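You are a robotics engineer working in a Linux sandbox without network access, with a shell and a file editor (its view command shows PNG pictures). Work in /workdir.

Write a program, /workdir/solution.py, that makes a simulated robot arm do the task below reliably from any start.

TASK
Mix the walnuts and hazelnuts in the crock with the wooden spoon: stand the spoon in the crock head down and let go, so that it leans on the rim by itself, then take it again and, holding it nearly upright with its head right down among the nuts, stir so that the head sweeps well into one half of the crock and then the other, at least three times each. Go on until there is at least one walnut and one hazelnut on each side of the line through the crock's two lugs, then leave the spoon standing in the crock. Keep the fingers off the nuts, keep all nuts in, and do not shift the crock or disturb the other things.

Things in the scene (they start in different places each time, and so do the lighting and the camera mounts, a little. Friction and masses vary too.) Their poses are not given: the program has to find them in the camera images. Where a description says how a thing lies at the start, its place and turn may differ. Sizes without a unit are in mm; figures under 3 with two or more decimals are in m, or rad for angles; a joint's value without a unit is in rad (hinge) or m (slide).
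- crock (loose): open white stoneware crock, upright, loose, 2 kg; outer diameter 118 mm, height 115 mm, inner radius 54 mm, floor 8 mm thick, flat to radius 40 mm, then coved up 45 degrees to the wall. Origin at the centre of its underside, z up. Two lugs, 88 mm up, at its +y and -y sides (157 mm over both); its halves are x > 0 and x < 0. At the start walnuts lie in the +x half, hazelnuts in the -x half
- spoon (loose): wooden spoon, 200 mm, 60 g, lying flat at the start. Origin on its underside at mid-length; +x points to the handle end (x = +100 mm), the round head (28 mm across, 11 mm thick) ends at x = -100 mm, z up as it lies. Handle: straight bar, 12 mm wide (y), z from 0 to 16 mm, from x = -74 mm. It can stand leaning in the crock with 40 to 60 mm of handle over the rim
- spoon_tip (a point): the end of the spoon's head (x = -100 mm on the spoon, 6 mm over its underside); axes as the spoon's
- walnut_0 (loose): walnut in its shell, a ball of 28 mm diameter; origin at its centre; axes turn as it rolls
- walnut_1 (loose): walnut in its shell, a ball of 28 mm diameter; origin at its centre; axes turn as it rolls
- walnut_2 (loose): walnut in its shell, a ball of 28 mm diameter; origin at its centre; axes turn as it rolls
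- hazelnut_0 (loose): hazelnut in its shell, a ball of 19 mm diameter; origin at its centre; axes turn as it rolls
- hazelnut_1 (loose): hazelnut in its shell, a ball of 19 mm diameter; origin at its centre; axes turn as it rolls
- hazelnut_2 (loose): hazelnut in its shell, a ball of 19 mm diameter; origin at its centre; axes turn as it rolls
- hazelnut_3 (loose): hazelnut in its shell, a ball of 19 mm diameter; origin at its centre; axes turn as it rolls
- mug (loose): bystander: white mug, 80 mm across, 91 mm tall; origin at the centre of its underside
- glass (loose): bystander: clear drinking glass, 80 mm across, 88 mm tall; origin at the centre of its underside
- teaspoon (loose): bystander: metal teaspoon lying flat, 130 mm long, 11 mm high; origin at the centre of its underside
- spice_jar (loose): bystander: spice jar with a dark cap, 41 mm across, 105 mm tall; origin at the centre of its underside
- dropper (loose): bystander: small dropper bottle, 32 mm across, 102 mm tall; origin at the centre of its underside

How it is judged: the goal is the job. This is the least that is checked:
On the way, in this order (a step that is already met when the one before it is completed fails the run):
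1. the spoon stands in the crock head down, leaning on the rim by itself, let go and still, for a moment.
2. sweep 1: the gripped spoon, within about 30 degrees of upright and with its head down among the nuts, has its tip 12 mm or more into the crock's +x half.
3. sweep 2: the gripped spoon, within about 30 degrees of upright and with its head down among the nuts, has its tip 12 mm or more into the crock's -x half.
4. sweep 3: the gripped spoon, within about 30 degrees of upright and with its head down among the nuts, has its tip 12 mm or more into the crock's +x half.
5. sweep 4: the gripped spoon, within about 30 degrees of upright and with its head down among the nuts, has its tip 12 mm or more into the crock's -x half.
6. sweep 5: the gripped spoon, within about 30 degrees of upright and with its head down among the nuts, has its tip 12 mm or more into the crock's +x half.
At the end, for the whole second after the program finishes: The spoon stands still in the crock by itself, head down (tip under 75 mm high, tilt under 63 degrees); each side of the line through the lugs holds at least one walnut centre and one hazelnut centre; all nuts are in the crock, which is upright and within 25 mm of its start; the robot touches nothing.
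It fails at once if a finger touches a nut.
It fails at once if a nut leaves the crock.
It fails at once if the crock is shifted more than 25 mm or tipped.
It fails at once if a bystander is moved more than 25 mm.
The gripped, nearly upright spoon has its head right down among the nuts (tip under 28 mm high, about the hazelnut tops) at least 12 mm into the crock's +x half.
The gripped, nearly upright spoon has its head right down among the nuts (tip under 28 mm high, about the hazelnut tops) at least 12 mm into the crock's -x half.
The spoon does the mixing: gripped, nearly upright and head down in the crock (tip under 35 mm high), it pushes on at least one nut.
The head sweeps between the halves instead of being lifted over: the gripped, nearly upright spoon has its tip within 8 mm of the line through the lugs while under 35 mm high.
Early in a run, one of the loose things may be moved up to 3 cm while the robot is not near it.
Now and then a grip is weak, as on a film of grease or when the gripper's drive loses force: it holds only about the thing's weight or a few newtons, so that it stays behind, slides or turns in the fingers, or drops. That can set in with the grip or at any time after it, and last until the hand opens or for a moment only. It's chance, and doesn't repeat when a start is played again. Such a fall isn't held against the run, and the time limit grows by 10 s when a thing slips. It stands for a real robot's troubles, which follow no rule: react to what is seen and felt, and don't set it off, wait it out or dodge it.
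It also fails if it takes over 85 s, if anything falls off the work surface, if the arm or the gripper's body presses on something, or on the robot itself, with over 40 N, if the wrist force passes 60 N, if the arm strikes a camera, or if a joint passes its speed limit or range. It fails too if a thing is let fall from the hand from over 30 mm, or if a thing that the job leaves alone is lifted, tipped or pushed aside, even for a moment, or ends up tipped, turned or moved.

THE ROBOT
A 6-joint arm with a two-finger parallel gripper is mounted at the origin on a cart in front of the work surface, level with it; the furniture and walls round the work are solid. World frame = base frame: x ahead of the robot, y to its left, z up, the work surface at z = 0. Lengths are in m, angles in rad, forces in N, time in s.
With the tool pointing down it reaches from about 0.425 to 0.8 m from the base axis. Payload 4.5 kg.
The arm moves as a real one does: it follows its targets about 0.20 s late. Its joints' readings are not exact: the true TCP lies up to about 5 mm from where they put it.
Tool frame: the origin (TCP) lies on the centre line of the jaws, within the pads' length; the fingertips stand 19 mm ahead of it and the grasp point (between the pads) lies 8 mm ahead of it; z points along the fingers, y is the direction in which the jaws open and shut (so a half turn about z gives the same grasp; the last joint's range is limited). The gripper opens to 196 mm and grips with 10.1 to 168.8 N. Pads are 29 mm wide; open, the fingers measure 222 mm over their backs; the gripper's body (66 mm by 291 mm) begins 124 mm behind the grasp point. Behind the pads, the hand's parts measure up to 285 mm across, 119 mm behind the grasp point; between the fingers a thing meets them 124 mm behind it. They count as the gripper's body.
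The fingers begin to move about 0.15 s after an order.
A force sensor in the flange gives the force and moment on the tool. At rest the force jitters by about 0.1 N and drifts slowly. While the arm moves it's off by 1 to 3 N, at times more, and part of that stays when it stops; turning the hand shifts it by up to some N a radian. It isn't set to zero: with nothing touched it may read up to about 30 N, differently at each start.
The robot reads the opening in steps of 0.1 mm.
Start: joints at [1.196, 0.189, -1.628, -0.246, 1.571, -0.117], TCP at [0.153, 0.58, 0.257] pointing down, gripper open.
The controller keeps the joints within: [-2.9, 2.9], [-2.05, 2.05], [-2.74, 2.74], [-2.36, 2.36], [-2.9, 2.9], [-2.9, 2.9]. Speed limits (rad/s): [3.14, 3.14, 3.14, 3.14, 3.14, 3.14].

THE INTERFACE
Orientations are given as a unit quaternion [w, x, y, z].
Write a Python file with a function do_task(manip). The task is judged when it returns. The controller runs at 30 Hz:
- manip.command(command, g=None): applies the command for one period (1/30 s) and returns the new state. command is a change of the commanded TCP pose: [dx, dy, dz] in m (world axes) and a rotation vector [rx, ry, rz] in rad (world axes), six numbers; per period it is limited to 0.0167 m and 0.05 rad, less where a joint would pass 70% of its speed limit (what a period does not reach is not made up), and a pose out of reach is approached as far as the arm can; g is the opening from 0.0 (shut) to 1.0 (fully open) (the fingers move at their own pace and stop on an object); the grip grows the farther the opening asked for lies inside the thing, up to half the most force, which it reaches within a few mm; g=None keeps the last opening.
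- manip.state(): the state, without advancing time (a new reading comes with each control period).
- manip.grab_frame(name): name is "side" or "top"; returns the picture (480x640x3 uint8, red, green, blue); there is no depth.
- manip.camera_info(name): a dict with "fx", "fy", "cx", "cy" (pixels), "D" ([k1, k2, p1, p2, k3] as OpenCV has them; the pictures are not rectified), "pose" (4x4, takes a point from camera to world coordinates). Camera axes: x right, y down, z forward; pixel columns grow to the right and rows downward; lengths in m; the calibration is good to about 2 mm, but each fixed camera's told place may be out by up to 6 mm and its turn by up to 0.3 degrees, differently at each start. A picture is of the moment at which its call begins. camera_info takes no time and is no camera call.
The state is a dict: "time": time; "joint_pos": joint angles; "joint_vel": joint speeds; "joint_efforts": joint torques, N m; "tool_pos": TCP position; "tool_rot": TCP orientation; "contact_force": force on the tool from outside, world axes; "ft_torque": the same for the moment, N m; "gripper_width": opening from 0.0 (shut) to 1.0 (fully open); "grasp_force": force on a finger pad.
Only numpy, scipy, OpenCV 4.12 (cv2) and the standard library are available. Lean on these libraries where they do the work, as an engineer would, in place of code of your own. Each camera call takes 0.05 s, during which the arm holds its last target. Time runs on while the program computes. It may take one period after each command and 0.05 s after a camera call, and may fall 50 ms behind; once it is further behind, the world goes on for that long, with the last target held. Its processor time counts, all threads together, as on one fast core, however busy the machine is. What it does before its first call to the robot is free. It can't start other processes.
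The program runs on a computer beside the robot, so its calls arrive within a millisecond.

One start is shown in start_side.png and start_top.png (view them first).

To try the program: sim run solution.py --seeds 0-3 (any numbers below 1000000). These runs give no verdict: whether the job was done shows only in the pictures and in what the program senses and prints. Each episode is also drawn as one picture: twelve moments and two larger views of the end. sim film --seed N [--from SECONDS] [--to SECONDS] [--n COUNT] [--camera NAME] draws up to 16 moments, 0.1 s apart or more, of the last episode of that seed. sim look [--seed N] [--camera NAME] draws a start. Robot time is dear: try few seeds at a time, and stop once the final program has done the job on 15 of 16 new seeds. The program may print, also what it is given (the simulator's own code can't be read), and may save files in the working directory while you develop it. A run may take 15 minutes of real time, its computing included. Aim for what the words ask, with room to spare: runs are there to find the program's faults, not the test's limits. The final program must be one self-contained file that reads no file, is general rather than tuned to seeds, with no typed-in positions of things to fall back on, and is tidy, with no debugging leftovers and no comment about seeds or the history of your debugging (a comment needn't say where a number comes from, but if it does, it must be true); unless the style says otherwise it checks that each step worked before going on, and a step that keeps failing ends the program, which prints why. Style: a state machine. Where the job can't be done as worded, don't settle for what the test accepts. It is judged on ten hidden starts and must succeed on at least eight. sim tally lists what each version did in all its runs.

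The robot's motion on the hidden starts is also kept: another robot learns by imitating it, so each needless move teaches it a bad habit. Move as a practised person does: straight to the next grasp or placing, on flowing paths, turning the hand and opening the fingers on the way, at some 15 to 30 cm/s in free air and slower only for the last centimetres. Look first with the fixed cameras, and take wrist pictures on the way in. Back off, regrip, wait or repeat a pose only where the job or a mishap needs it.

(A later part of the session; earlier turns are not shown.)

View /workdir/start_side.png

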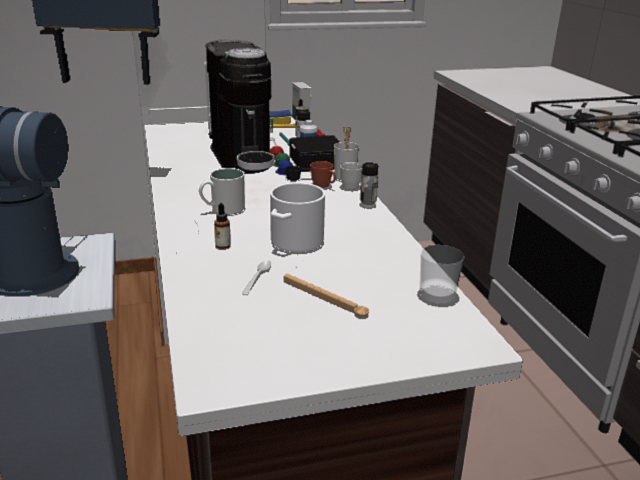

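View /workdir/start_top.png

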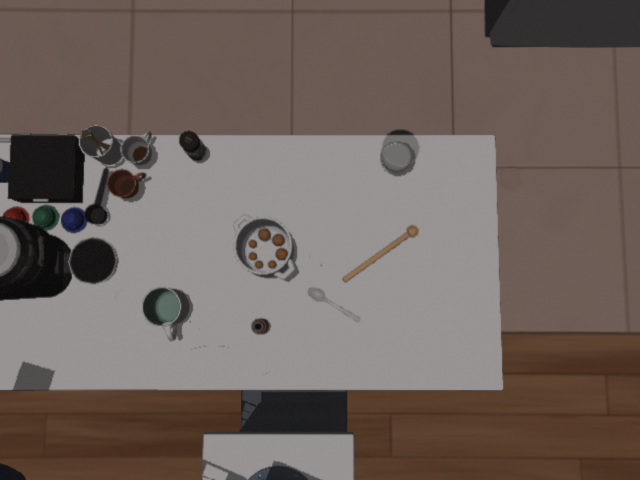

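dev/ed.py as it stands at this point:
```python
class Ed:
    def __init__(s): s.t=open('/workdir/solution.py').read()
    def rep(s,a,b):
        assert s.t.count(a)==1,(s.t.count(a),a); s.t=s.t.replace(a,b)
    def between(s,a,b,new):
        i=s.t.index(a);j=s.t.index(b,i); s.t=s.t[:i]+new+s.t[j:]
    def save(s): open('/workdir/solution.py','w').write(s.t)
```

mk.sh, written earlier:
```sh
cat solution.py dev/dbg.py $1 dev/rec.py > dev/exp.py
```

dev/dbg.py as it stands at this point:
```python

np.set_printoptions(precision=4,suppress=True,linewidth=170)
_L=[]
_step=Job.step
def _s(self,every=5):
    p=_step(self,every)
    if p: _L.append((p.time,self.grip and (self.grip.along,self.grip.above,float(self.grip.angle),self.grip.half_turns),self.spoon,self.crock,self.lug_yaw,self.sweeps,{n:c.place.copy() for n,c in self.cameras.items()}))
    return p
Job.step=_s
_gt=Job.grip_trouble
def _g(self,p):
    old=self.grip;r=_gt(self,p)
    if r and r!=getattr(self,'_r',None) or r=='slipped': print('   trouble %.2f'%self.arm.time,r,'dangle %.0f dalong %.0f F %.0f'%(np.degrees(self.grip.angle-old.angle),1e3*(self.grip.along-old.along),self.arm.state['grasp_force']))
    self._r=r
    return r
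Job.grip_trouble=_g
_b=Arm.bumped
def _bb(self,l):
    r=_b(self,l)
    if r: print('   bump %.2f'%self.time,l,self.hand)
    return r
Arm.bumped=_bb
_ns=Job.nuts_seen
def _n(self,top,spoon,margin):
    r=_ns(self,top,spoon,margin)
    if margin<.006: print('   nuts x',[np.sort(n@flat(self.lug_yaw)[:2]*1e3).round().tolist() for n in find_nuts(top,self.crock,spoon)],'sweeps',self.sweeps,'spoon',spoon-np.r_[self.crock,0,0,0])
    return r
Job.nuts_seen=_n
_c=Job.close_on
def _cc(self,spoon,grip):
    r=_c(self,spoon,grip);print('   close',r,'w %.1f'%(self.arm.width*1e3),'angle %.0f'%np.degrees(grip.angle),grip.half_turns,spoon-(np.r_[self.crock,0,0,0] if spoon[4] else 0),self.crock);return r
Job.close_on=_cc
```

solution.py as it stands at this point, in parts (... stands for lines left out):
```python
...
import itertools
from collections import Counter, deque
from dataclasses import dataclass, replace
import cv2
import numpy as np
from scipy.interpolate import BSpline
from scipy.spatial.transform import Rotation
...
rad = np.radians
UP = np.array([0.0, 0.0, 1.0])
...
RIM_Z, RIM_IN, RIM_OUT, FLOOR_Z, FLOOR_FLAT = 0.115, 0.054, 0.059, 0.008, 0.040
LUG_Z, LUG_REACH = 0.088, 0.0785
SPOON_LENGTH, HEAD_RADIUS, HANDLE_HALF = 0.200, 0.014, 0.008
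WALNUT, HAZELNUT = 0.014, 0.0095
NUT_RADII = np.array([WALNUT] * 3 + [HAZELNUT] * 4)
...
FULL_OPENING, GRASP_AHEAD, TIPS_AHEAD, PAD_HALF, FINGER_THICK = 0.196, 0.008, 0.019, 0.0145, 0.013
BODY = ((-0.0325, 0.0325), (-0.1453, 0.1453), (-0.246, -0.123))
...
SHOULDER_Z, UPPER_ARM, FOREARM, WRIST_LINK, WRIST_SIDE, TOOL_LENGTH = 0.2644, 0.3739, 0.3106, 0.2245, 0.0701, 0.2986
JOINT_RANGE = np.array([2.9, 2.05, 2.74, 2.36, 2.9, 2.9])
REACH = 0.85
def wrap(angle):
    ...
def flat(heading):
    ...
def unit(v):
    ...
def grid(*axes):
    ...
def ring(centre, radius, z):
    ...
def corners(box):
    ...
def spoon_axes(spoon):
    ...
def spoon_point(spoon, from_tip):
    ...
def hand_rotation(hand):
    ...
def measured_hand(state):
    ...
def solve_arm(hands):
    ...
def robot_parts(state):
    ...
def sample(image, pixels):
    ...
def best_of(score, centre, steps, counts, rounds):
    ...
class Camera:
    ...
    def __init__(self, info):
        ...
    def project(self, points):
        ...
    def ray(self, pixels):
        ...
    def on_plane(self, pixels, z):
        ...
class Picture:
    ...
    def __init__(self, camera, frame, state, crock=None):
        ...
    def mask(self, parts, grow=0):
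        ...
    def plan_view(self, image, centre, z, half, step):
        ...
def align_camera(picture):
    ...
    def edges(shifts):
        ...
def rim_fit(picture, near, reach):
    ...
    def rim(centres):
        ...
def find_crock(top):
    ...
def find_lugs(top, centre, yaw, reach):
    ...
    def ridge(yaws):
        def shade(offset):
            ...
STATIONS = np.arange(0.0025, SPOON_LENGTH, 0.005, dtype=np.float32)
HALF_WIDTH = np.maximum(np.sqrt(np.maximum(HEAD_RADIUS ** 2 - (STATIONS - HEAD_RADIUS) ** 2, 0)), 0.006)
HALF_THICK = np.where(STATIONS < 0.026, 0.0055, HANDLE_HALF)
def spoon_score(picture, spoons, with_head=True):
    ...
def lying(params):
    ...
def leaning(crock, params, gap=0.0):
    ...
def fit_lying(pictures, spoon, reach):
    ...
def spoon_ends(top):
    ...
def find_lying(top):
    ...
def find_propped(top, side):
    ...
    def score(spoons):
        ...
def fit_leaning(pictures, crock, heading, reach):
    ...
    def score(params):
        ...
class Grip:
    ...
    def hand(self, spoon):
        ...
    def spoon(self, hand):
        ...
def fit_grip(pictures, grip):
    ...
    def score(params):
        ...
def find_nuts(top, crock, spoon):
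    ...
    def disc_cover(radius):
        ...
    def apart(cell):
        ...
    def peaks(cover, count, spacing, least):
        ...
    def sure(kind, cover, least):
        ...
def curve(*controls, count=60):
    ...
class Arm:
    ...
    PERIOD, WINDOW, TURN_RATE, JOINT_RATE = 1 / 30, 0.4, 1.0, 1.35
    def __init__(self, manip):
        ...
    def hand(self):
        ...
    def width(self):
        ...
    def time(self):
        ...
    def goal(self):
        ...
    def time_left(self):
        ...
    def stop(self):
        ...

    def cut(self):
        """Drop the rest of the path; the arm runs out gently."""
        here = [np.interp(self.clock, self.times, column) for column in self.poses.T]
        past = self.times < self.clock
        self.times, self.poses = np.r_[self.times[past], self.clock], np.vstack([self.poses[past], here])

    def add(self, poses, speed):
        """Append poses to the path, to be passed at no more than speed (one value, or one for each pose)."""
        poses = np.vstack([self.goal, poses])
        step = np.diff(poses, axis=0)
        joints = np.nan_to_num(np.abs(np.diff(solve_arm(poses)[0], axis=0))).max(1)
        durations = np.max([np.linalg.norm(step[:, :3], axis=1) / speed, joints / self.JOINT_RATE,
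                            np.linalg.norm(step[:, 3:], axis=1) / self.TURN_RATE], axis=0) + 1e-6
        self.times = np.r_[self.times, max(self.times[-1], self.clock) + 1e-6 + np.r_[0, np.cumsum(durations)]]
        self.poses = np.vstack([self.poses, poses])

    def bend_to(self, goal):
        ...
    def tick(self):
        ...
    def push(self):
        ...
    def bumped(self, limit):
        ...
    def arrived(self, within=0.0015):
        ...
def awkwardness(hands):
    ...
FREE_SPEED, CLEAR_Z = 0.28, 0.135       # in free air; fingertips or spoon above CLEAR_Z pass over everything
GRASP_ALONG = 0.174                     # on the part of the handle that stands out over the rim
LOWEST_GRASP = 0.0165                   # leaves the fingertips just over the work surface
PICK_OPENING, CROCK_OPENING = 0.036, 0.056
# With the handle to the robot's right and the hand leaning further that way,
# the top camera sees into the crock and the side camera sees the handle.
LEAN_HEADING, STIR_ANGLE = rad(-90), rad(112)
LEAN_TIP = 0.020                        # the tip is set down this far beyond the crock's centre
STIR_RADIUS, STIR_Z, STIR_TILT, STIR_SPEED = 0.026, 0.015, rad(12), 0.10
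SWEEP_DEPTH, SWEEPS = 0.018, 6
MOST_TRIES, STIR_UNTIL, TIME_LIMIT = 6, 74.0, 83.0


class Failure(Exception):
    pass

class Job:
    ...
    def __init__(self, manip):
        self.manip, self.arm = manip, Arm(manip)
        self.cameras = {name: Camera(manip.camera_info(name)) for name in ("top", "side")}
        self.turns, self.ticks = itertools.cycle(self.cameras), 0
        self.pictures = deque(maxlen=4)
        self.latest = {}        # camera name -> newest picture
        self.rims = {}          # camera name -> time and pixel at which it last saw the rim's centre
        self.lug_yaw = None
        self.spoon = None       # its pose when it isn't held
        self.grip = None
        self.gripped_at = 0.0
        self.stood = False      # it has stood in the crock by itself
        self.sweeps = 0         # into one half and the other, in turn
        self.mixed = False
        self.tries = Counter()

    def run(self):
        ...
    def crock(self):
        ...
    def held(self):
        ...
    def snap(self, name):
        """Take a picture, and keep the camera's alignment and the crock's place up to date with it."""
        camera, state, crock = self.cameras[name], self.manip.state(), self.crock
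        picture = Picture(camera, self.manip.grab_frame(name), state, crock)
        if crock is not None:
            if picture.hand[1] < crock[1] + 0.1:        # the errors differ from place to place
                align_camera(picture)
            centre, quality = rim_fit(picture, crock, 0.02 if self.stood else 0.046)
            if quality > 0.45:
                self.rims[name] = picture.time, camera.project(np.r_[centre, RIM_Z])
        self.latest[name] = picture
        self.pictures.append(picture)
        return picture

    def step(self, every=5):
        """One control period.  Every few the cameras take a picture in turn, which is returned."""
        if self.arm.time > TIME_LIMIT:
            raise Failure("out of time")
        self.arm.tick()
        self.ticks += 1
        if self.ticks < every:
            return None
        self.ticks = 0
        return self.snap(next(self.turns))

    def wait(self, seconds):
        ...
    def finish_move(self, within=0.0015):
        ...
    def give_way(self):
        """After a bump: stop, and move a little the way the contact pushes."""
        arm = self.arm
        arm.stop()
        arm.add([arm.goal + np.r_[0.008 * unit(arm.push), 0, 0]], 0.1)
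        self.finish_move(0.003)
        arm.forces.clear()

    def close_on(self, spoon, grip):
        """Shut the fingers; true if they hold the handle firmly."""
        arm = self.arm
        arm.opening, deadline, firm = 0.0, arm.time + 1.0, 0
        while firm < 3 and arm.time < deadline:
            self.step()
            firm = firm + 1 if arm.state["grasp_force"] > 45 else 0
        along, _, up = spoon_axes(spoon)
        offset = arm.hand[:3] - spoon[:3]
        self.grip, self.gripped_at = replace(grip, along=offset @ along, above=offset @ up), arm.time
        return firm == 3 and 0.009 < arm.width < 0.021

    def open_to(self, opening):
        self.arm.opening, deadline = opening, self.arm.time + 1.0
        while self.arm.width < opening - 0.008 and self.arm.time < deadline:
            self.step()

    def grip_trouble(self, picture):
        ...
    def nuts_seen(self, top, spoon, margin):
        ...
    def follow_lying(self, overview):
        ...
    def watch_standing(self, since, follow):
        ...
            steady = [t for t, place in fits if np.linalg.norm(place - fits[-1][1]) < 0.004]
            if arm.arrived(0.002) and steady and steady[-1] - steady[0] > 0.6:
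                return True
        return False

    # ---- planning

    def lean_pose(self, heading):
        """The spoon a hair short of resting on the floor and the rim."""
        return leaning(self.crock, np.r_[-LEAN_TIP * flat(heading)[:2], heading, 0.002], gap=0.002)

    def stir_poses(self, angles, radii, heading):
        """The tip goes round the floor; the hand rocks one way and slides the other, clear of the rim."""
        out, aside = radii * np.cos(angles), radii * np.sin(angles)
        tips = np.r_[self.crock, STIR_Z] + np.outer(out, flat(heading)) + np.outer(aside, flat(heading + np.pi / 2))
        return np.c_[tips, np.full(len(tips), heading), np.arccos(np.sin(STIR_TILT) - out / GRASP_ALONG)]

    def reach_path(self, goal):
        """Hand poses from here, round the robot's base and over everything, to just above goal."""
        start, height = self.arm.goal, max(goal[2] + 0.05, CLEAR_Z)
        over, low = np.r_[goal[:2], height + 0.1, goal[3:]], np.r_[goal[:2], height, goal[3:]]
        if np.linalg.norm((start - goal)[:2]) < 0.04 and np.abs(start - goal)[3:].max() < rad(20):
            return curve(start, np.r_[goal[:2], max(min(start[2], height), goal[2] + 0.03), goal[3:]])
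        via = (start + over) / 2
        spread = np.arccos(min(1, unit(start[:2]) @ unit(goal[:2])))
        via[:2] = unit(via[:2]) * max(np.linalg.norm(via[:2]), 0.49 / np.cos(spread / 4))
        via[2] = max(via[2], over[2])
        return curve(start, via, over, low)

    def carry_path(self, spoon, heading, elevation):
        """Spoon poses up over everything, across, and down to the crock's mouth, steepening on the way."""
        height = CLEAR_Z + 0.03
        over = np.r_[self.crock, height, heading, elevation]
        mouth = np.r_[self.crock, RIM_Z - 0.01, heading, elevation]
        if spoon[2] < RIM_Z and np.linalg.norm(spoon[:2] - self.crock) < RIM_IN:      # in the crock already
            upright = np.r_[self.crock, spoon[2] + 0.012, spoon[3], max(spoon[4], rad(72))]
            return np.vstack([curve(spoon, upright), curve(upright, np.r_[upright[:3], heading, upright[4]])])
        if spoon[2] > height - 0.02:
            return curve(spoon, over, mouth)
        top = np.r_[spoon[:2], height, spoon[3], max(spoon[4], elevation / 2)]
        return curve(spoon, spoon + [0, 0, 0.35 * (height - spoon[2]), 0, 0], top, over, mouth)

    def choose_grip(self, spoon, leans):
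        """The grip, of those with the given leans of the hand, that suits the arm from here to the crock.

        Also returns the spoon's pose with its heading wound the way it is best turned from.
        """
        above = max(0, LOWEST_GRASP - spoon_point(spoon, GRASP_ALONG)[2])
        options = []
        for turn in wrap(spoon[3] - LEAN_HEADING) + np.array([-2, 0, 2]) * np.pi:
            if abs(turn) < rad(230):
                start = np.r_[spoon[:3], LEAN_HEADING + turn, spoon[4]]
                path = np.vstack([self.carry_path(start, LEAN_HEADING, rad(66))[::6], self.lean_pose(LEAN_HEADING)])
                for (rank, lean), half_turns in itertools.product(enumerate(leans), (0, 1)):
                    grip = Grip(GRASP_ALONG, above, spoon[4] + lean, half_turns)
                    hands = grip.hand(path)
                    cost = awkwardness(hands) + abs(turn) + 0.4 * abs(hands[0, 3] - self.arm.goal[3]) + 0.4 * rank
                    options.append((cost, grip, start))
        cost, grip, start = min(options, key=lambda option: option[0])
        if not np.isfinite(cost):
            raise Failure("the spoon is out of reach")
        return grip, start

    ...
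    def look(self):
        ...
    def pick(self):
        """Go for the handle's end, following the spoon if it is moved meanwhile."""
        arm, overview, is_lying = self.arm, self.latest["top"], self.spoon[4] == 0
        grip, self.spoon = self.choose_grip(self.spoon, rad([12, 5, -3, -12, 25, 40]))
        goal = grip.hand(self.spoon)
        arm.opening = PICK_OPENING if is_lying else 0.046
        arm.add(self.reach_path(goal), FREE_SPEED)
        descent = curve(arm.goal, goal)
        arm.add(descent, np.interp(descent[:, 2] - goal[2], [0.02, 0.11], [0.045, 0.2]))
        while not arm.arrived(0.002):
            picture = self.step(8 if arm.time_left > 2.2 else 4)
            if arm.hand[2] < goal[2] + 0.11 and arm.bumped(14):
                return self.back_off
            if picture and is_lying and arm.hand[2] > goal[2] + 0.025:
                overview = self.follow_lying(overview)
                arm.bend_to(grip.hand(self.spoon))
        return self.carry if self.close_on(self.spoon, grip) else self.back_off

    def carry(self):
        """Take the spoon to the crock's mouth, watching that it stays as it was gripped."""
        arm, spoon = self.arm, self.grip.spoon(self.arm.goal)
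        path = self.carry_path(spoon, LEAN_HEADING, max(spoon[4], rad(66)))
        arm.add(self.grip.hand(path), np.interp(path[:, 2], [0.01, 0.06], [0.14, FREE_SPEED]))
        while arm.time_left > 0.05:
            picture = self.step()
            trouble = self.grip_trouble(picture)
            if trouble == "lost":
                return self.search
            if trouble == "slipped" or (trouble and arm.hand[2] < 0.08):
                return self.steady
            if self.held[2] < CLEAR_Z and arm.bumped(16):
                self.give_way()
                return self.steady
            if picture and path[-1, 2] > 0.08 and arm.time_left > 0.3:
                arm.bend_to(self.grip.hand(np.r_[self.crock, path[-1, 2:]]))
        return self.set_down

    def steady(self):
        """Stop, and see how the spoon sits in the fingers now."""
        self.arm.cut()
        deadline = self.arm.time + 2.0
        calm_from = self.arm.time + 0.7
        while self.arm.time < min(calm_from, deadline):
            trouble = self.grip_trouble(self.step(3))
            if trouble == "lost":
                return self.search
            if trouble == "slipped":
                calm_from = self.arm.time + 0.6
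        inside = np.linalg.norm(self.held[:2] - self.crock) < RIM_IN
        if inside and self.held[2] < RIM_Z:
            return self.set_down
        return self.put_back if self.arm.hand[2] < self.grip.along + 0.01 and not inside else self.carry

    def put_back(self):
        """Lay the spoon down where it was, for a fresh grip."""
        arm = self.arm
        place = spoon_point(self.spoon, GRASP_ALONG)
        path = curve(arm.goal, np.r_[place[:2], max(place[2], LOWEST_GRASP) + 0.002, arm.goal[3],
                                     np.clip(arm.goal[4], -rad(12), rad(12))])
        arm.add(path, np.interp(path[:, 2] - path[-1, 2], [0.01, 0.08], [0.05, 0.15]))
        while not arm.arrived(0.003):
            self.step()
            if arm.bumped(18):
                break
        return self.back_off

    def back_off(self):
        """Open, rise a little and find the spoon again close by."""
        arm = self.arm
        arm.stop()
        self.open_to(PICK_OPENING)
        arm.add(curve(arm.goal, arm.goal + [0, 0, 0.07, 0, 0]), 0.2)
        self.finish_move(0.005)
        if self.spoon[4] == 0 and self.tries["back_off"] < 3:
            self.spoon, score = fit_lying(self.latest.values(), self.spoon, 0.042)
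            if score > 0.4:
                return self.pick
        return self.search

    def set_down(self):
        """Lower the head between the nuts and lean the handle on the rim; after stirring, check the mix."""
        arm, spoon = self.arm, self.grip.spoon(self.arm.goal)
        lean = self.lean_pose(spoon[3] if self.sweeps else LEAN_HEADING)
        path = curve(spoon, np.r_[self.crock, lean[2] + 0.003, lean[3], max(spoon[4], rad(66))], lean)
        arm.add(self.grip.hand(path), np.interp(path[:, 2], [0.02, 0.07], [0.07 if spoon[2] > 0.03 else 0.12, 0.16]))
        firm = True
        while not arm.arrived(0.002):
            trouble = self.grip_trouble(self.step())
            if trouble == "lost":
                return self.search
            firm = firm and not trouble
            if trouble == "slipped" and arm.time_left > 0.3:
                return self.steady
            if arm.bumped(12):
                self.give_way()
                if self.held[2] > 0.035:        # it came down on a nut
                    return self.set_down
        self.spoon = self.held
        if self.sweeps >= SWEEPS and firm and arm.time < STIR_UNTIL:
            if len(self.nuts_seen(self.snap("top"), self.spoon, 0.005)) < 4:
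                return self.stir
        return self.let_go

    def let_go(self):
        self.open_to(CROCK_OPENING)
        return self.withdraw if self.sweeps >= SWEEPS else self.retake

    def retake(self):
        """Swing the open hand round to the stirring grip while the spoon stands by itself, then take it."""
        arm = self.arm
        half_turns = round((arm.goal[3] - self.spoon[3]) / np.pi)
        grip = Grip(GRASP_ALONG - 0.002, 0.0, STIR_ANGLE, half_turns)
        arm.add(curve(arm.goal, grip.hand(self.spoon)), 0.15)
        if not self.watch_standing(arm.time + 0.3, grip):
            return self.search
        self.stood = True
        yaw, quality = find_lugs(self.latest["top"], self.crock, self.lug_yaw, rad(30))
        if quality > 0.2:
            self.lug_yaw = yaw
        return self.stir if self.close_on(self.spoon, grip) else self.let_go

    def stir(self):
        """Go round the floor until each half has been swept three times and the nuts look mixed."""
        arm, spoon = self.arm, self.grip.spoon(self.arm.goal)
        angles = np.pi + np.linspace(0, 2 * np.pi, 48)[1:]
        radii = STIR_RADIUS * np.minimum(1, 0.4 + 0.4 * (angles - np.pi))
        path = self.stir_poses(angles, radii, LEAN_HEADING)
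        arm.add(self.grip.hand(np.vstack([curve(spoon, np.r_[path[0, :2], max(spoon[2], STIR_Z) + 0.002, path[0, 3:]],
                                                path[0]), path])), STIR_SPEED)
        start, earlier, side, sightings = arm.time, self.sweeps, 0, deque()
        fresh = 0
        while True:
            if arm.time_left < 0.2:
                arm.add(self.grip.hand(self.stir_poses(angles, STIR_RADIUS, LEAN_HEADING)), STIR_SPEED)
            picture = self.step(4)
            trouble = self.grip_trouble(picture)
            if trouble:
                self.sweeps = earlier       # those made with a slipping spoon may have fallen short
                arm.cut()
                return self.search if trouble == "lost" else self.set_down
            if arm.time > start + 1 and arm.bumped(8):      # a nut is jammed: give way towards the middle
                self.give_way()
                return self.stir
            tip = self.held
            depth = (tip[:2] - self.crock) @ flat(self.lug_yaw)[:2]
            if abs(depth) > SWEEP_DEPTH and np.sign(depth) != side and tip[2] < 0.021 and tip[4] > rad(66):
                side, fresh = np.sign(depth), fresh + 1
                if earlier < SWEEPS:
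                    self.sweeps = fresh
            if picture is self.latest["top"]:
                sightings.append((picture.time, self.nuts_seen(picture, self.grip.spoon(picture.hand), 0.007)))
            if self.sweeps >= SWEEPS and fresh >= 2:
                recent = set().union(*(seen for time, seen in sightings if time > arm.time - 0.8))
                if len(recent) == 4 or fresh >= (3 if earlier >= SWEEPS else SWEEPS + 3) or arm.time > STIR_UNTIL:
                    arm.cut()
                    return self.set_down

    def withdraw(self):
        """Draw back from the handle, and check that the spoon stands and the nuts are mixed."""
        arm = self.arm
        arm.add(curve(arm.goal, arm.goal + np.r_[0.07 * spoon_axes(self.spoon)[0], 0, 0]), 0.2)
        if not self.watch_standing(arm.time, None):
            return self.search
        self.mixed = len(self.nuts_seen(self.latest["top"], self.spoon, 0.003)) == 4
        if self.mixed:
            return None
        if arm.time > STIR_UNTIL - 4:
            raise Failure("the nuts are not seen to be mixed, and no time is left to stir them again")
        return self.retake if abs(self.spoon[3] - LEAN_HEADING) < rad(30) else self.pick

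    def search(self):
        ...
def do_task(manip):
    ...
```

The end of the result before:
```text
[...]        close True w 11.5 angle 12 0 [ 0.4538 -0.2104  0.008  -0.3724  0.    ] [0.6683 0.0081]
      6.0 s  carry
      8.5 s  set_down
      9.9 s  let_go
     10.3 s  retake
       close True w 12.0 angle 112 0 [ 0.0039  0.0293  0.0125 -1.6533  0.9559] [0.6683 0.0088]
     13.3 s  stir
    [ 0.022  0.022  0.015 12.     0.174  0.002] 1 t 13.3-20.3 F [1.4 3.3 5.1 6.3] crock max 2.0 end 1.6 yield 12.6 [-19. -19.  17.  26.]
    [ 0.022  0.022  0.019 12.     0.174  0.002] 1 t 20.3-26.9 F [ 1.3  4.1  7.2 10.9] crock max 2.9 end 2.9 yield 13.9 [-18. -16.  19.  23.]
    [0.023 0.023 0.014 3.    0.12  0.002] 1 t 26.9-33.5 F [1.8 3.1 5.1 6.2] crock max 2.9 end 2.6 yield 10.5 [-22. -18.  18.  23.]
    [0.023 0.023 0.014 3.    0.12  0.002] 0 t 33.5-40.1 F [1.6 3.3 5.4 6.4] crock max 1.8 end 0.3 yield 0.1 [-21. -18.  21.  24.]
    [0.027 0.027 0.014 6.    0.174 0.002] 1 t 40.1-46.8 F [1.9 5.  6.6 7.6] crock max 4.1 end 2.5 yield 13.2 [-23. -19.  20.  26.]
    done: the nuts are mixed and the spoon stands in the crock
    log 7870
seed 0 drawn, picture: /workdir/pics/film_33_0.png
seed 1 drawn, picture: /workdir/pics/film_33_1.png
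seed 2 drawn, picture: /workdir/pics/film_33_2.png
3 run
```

```bash
cd /workdir; python3 - <<'E'
import sys;sys.path.insert(0,'dev')
from ed import Ed
e=Ed()
e.rep("STIR_RADIUS, STIR_Z, STIR_TILT, STIR_SPEED = 0.026, 0.015, rad(12), 0.10\nSWEEP_DEPTH, SWEEPS = 0.018, 6",
"STIR_RADIUS, STIR_Z, STIR_TILT, STIR_PERIOD = 0.024, 0.0145, rad(11), 2.2\nSWEEP_DEPTH, SWEEPS = 0.018, 6")
e.rep('''    def add(self, poses, speed):
        """Append poses to the path, to be passed at no more than speed (one value, or one for each pose)."""''','''    def add(self, poses, speed, seconds=0.0):
        """Append poses, to be passed at no more than speed (one value, or one for each) and in no less than seconds."""''')
e.rep("/ self.TURN_RATE], axis=0) + 1e-6","/ self.TURN_RATE], axis=0)\n        durations = np.maximum(durations, seconds / len(step) + 1e-6)")
e.between("    def stir_poses(","    def reach_path",'''    def stir_turn(self, spiral_out=False):
        """Spoon poses for one turn round the floor, from the far side.

        The hand rocks one way and slides the other, which keeps the handle off the rim.
        The turn is centred towards where the crock first stood, so that nudges can't add up.
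        """
        centre = self.crock + np.clip(self.crock_home - self.crock, -0.003, 0.003)
        angles = np.linspace(0, 2 * np.pi, 49)[1:]
        radii = STIR_RADIUS * (np.minimum(1, 0.5 + 0.4 * angles) if spiral_out else 1)
        out, aside = -radii * np.cos(angles), -radii * np.sin(angles)
        tips = np.r_[centre, STIR_Z] + np.outer(out - 0.002, flat(LEAN_HEADING)) \\
            + np.outer(aside, flat(LEAN_HEADING + np.pi / 2))
        return np.c_[tips, np.full(len(tips), LEAN_HEADING), np.arccos(np.sin(STIR_TILT) - out / GRASP_ALONG)]

''')
e.between("    def stir(self):","    def withdraw",'''    def stir(self):
        """Go round the floor until each half has been swept three times and the nuts look mixed."""
        arm, spoon, turn = self.arm, self.grip.spoon(self.arm.goal), self.stir_turn(spiral_out=True)
        arm.add(self.grip.hand(curve(spoon, turn[0] + [0, 0, 0.002, 0, -rad(4)], turn[0])), 0.12)
        arm.add(self.grip.hand(turn[1:]), FREE_SPEED, STIR_PERIOD)
        wanted = 2 if self.swept else SWEEPS
        sweeps, side, sightings = 0, 0, []
        while True:
            if arm.time_left < 0.2:
                arm.add(self.grip.hand(self.stir_turn()), FREE_SPEED, STIR_PERIOD)
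            picture = self.step(4)
            trouble = self.grip_trouble(picture)
            if trouble:         # sweeps made with a slipping spoon may have fallen short, and don't count
                arm.cut()
                return self.search if trouble == "lost" else self.set_down
            if arm.bumped(15):
                self.give_way()
                return self.stir
            tip = self.held
            depth = (tip[:3] - 0.002 * spoon_axes(tip)[2] - np.r_[self.crock, 0]) @ flat(self.lug_yaw)
            if abs(depth) > SWEEP_DEPTH and np.sign(depth) != side and tip[2] < 0.02 and tip[4] > rad(66):
                sweeps, side = sweeps + 1, np.sign(depth)
            if picture is self.latest["top"]:
                sightings.append((picture.time, self.nuts_seen(picture, self.grip.spoon(picture.hand), 0.007)))
            if sweeps >= wanted:
                # The fingers hide part of the floor, so the last pictures are taken together.
                recent = set().union(*(seen for time, seen in sightings if time > arm.time - 0.9))
                if len(recent) == 4 or sweeps >= wanted + 3 or arm.time > STIR_UNTIL:
                    self.swept = True
                    arm.cut()
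                    return self.set_down

''')
e.rep("        self.sweeps = 0         # into one half and the other, in turn\n        self.mixed = False\n","        self.swept = False      # the head has been three times into each half\n")
e.rep("        self.stood = False      # it has stood in the crock by itself\n","        self.crock_home = None  # where the crock was when the spoon first stood in it\n")
e.rep("0.02 if self.stood else 0.046","0.046 if self.crock_home is None else 0.02")
e.rep("        self.stood = True\n","        if self.crock_home is None:\n            self.crock_home = self.crock\n")
e.rep("lean = self.lean_pose(spoon[3] if self.sweeps else LEAN_HEADING)","lean = self.lean_pose()")
e.between("    def lean_pose(","    def stir_turn",'''    def lean_pose(self):
        """The spoon a hair short of resting on the floor and the rim."""
        return leaning(self.crock, np.r_[-LEAN_TIP * flat(LEAN_HEADING)[:2], LEAN_HEADING, 0.001], gap=0.001)

''')
e.rep("self.lean_pose(LEAN_HEADING)","self.lean_pose()")
e.t=e.t.replace("self.sweeps >= SWEEPS","self.swept")
e.rep('''        self.mixed = len(self.nuts_seen(self.latest["top"], self.spoon, 0.003)) == 4
        if self.mixed:''','''        if len(self.nuts_seen(self.latest["top"], self.spoon, 0.003)) == 4:''')
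e.rep('''        self.arm.tick()
''','''        self.arm.soft = self.arm.opening == 0 and self.in_crock(self.held) and self.held[2] < 0.05
        self.arm.tick()
''')
e.rep("    def snap(",'''    def in_crock(self, spoon):
        return spoon[2] < RIM_Z and np.linalg.norm(spoon[:2] - self.crock) < RIM_IN

    def snap(''')
e.rep("if spoon[2] < RIM_Z and np.linalg.norm(spoon[:2] - self.crock) < RIM_IN:      # in the crock already","if self.in_crock(spoon):")
e.between("    def close_on(","    def open_to",'''    def close_on_handle(self):
        """Shut the fingers; true if they hold the handle firmly."""
        arm = self.arm
        arm.opening, deadline, firm = 0.0, arm.time + 0.9, 0
        while firm < 4 and arm.time < deadline:
            self.step()
            firm = firm + 1 if arm.state["grasp_force"] > 45 else 0
        along, _, up = spoon_axes(self.spoon)
        offset = arm.hand[:3] - self.spoon[:3]
        self.grip, self.gripped_at = replace(self.grip, along=offset @ along, above=offset @ up), arm.time
        return firm == 4 and 0.009 < arm.width < 0.021

''')
e.rep("        return self.carry if self.close_on(self.spoon, grip) else self.back_off\n",'''        self.grip = grip
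        return self.grasp

    def grasp(self):
        return self.carry if self.close_on_handle() else self.regrip
''')
e.rep("        return self.stir if self.close_on(self.spoon, grip) else self.let_go","        self.grip = grip\n        return self.stir if self.close_on_handle() else self.let_go")
e.rep('''            if trouble == "slipped" or (trouble and arm.hand[2] < 0.08):
                return self.steady''','''            if trouble and arm.hand[2] < 0.08:
                arm.cut()
                return self.put_back
            if trouble == "slipped":
                return self.steady''')
e.between("        inside = np.linalg.norm(self.held","    def put_back",'''        if self.in_crock(self.held):
            return self.set_down
        by_its_place = np.linalg.norm((self.arm.hand[:3] - spoon_point(self.spoon, GRASP_ALONG))[:2]) < 0.04
        return self.put_back if by_its_place and self.held[2] < 0.03 else self.carry

''')
e.rep('''                break
        return self.back_off
''','''                self.give_way()
        return self.regrip

    def regrip(self):
        """Open, and shut again if the handle lies well between the fingers."""
        self.open_to(PICK_OPENING)
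        self.wait(0.2)
        if self.spoon[4] == 0:
            self.spoon, score = fit_lying([self.snap("top"), self.snap("side")], self.spoon, 0.024)
            self.grip = replace(self.grip, along=GRASP_ALONG, above=LOWEST_GRASP - HANDLE_HALF,
                                angle=self.arm.goal[4] * (-1.0) ** self.grip.half_turns)
            error = self.grip.hand(self.spoon) - self.arm.goal
            if score > 0.4 and np.linalg.norm(error[:3]) < 0.009 and abs(error[3]) < rad(8):
                return self.grasp
        return self.back_off
''')
e.rep("max(place[2], LOWEST_GRASP) + 0.002,","max(place[2], LOWEST_GRASP),")
e.rep('''        """Open, rise a little and find the spoon again close by."""
        arm = self.arm
        arm.stop()
        self.open_to(PICK_OPENING)
''','''        """Rise a little and find the spoon again close by."""
        arm = self.arm
        arm.stop()
''')
e.save()
d=open('dev/dbg.py').read()
d=d.replace("self.sweeps","self.swept");i=d.index("_c=Job.close_on")
d=d[:i]+'''_c=Job.close_on_handle
def _cc(self):
    r=_c(self);spoon,grip=self.spoon,self.grip;print('   close',r,'w %.1f'%(self.arm.width*1e3),'angle %.0f'%np.degrees(grip.angle),grip.half_turns,spoon-(np.r_[self.crock,0,0,0] if spoon[4] else 0),self.crock);return r
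Job.close_on_handle=_cc
_run=Job.run
def _r(self):
    try:_run(self)
    finally:
        C=np.array([p[1] for p in _R if p[0]>_R[0][0]]) if len(_R)>1 else np.zeros((1,2));print('   crock shift max %.1f mm'%(np.linalg.norm(C-C[0],axis=1).max()*1.96))
Job.run=_r
_R=[]
_sn=Job.snap
def _snp(self,n):
    p=_sn(self,n)
    if n=='top' and self.crock_home is not None:_R.append(self.rims['top'])
    return p
Job.snap=_snp
'''
open('dev/dbg.py','w').write(d)
E
rm data/fr_* data/run_* data/dbg_*; sh mk.sh; sim run dev/exp.py --seeds 3-6
```

```text
seed 3: ran (54.91 s, 0.11 s of it while the program computed)
  peaks (forces smoothed over 0.04 s; joint_speed as a share of its limit): {'wrist_N': 11.85, 'joint_speed': 0.48}
  printed:
      0.0 s  look
      0.0 s  pick
      5.5 s  grasp
       close True w 11.5 angle 12 1 [ 0.6263 -0.2729  0.008  -3.073   0.    ] [ 0.5883 -0.0977]
      5.9 s  carry
      8.8 s  set_down
     10.2 s  let_go
     10.7 s  retake
       close True w 11.5 angle 112 1 [-0.0006  0.0224  0.012  -1.5603  0.9991] [ 0.5904 -0.0964]
     13.4 s  stir
       trouble 19.45 weak dangle 0 dalong 0 F 20
     19.4 s  set_down
     20.5 s  let_go
     20.9 s  retake
       close True w 11.5 angle 112 1 [-0.0034  0.0295  0.0125 -1.5352  0.9527] [ 0.5907 -0.0966]
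     22.9 s  stir
       trouble 23.67 weak dangle 0 dalong 0 F 27
     23.7 s  set_down
     24.9 s  let_go
     25.3 s  retake
       close True w 11.5 angle 112 1 [-0.0025  0.0281  0.012  -1.5435  0.9614] [ 0.5907 -0.0966]
     27.3 s  stir
     34.3 s  set_down
       nuts x [[-33.0, -24.0], [-4.0, 0.0, 29.0, 31.0]] sweeps True spoon [-0.0005  0.0193  0.0127 -1.5725  1.0264]
     35.2 s  stir
     37.9 s  set_down
       nuts x [[-33.0, -13.0], [-31.0, -5.0, 14.0, 28.0]] sweeps True spoon [-0.001   0.0203  0.0132 -1.5716  1.0257]
     38.9 s  stir
     41.8 s  set_down
       nuts x [[-22.0, -4.0, 23.0], [-31.0, -18.0, 33.0]] sweeps True spoon [-0.0018  0.0187  0.013  -1.571   1.0307]
     42.8 s  let_go
     43.2 s  withdraw
       nuts x [[-4.0, 24.0], [-31.0, -18.0]] sweeps True spoon [-0.0082  0.0401  0.0135 -1.5165  0.8865]
     44.2 s  retake
       close True w 11.5 angle 112 1 [-0.0086  0.0409  0.0138 -1.511   0.8807] [ 0.5942 -0.0974]
     47.6 s  stir
     50.9 s  set_down
       nuts x [[-32.0, 33.0], [-36.0, -11.0, 14.0]] sweeps True spoon [-0.0002  0.0212  0.0131 -1.5703  1.0223]
     52.1 s  let_go
     52.6 s  withdraw
       nuts x [[-31.0, 34.0], [-36.0, -11.0, 14.0]] sweeps True spoon [-0.0071  0.0416  0.0147 -1.5158  0.8711]
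       crock shift max 3.7 mm
    done: the nuts are mixed and the spoon stands in the crock
    log 0373
seed 4: ran (17.97 s, 0.08 s of it while the program computed)
  peaks (forces smoothed over 0.04 s; joint_speed as a share of its limit): {'wrist_N': 26.41, 'joint_speed': 0.47}
  printed:
      0.0 s  look
      0.0 s  pick
      5.6 s  grasp
       close True w 11.5 angle 12 1 [ 0.4993 -0.1568  0.008  -1.0464  0.    ] [0.631  0.0686]
      6.0 s  carry
      8.2 s  set_down
      9.6 s  let_go
     10.1 s  retake
       close True w 11.9 angle 112 1 [ 0.0016  0.0256  0.0125 -1.6414  0.9777] [0.6307 0.0693]
     13.0 s  stir
       trouble 15.02 slipped dangle -6 dalong -6 F 84
     15.0 s  set_down
       bump 15.63 12 [ 0.6397  0.0254  0.1787  1.5763 -0.6414]
       crock shift max 1.2 mm
    Traceback (most recent call last):
      File "/workdir/dev/exp.py", line 1209, in do_task
        try: _task(r)
             ~~~~~^^^
      File "/workdir/dev/exp.py", line 1147, in do_task
        Job(manip).run()
        ~~~~~~~~~~~~~~^^
      File "/workdir/dev/exp.py", line 1185, in _r
        try:_run(self)
            ~~~~^^^^^^
      File "/workdir/dev/exp.py", line 704, in run
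        state = state()
      File "/workdir/dev/exp.py", line 1034, in set_down
        trouble = self.grip_trouble(self.step())
                                    ~~~~~~~~~^^
      File "/workdir/dev/exp.py", line 1156, in _s
        p=_step(self,every)
      File "/workdir/dev/exp.py", line 743, in step
        self.arm.tick()
        ~~~~~~~~~~~~~^^
      File "/workdir/dev/exp.py", line 610, in tick
        push = self.push * [1, 1, 0] * self.soft
               ^^^^^^^^^
      File "/workdir/dev/exp.py", line 628, in push
        return forces[-1] - np.median(forces, axis=0)
               ~~~~~~^^^^
    IndexError: index -1 is out of bounds for axis 0 with size 0
    log 7051
seed 5: ran (45.19 s, 0.11 s of it while the program computed)
  peaks (forces smoothed over 0.04 s; joint_speed as a share of its limit): {'wrist_N': 5.21, 'joint_speed': 0.48}
  printed:
      0.0 s  look
      0.0 s  pick
      5.5 s  grasp
       close True w 11.4 angle 12 1 [ 0.4952 -0.2619  0.008  -2.9442  0.    ] [0.653  0.0667]
      6.0 s  carry
      8.8 s  set_down
     10.1 s  let_go
     10.5 s  retake
       close True w 11.5 angle 112 1 [ 0.0021  0.0399  0.012  -1.6084  0.8938] [0.6536 0.0714]
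     13.6 s  stir
       trouble 13.70 weak dangle 0 dalong 0 F 16
     13.7 s  set_down
     14.3 s  let_go
     14.8 s  retake
       close True w 11.5 angle 112 1 [ 0.0004  0.0431  0.0144 -1.5415  0.8675] [0.6529 0.0709]
     16.8 s  stir
     30.4 s  set_down
       nuts x [[2.0, 27.0], [36.0]] sweeps True spoon [ 0.      0.0201  0.0133 -1.5709  1.0163]
     32.0 s  stir
     36.5 s  set_down
       nuts x [[-27.0, 4.0, 35.0], [-2.0, 12.0, 26.0, 28.0]] sweeps True spoon [ 0.0005  0.0195  0.0129 -1.5714  1.0166]
     38.2 s  stir
     40.9 s  set_down
       nuts x [[-30.0, 2.0, 32.0], [-17.0, -12.0, 23.0]] sweeps True spoon [-0.0004  0.0198  0.013  -1.5705  1.0168]
     42.2 s  let_go
     42.7 s  withdraw
       nuts x [[-30.0, 2.0, 35.0], [-17.0, -12.0, 21.0]] sweeps True spoon [ 0.0011  0.0225  0.0125 -1.5868  0.9949]
       crock shift max 7.5 mm
    done: the nuts are mixed and the spoon stands in the crock
    log 1242
seed 6: ran (36.68 s)
  peaks (forces smoothed over 0.04 s; joint_speed as a share of its limit): {'wrist_N': 5.57, 'joint_speed': 0.43}
  printed:
      0.0 s  look
      0.0 s  pick
      5.5 s  grasp
       close True w 11.5 angle 12 1 [ 0.528  -0.1479  0.008  -2.1448  0.    ] [ 0.5757 -0.0541]
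      6.0 s  carry
      7.7 s  set_down
      9.2 s  let_go
      9.6 s  retake
     11.9 s  search
     13.3 s  retake
       close True w 11.5 angle 112 1 [ 0.0067  0.0417  0.0138 -1.6962  0.8733] [ 0.5751 -0.0534]
     15.6 s  stir
       trouble 18.37 slipped dangle 8 dalong -6 F 84
     18.4 s  set_down
       trouble 19.23 slipped dangle -8 dalong 3 F 84
     20.0 s  let_go
     20.4 s  retake
       close True w 13.7 angle 112 1 [-0.0004  0.0354  0.012  -1.5867  0.916 ] [ 0.5782 -0.0502]
     22.4 s  stir
     32.8 s  set_down
       nuts x [[-31.0, -9.0, 17.0], [-26.0, -3.0, 16.0]] sweeps True spoon [-0.0006  0.0199  0.0126 -1.5722  1.0305]
     33.9 s  let_go
     34.3 s  withdraw
       nuts x [[-35.0, -9.0, 18.0], [-29.0, 1.0, 23.0]] sweeps True spoon [-0.0034  0.0236  0.013  -1.534   0.9864]
       crock shift max 5.2 mm
    done: the nuts are mixed and the spoon stands in the crock
    log 9043
seed 3 drawn, picture: /workdir/pics/film_37_3.png
seed 4 drawn, picture: /workdir/pics/film_37_4.png
seed 5 drawn, picture: /workdir/pics/film_37_5.png
seed 6 drawn, picture: /workdir/pics/film_37_6.png
4 run
```

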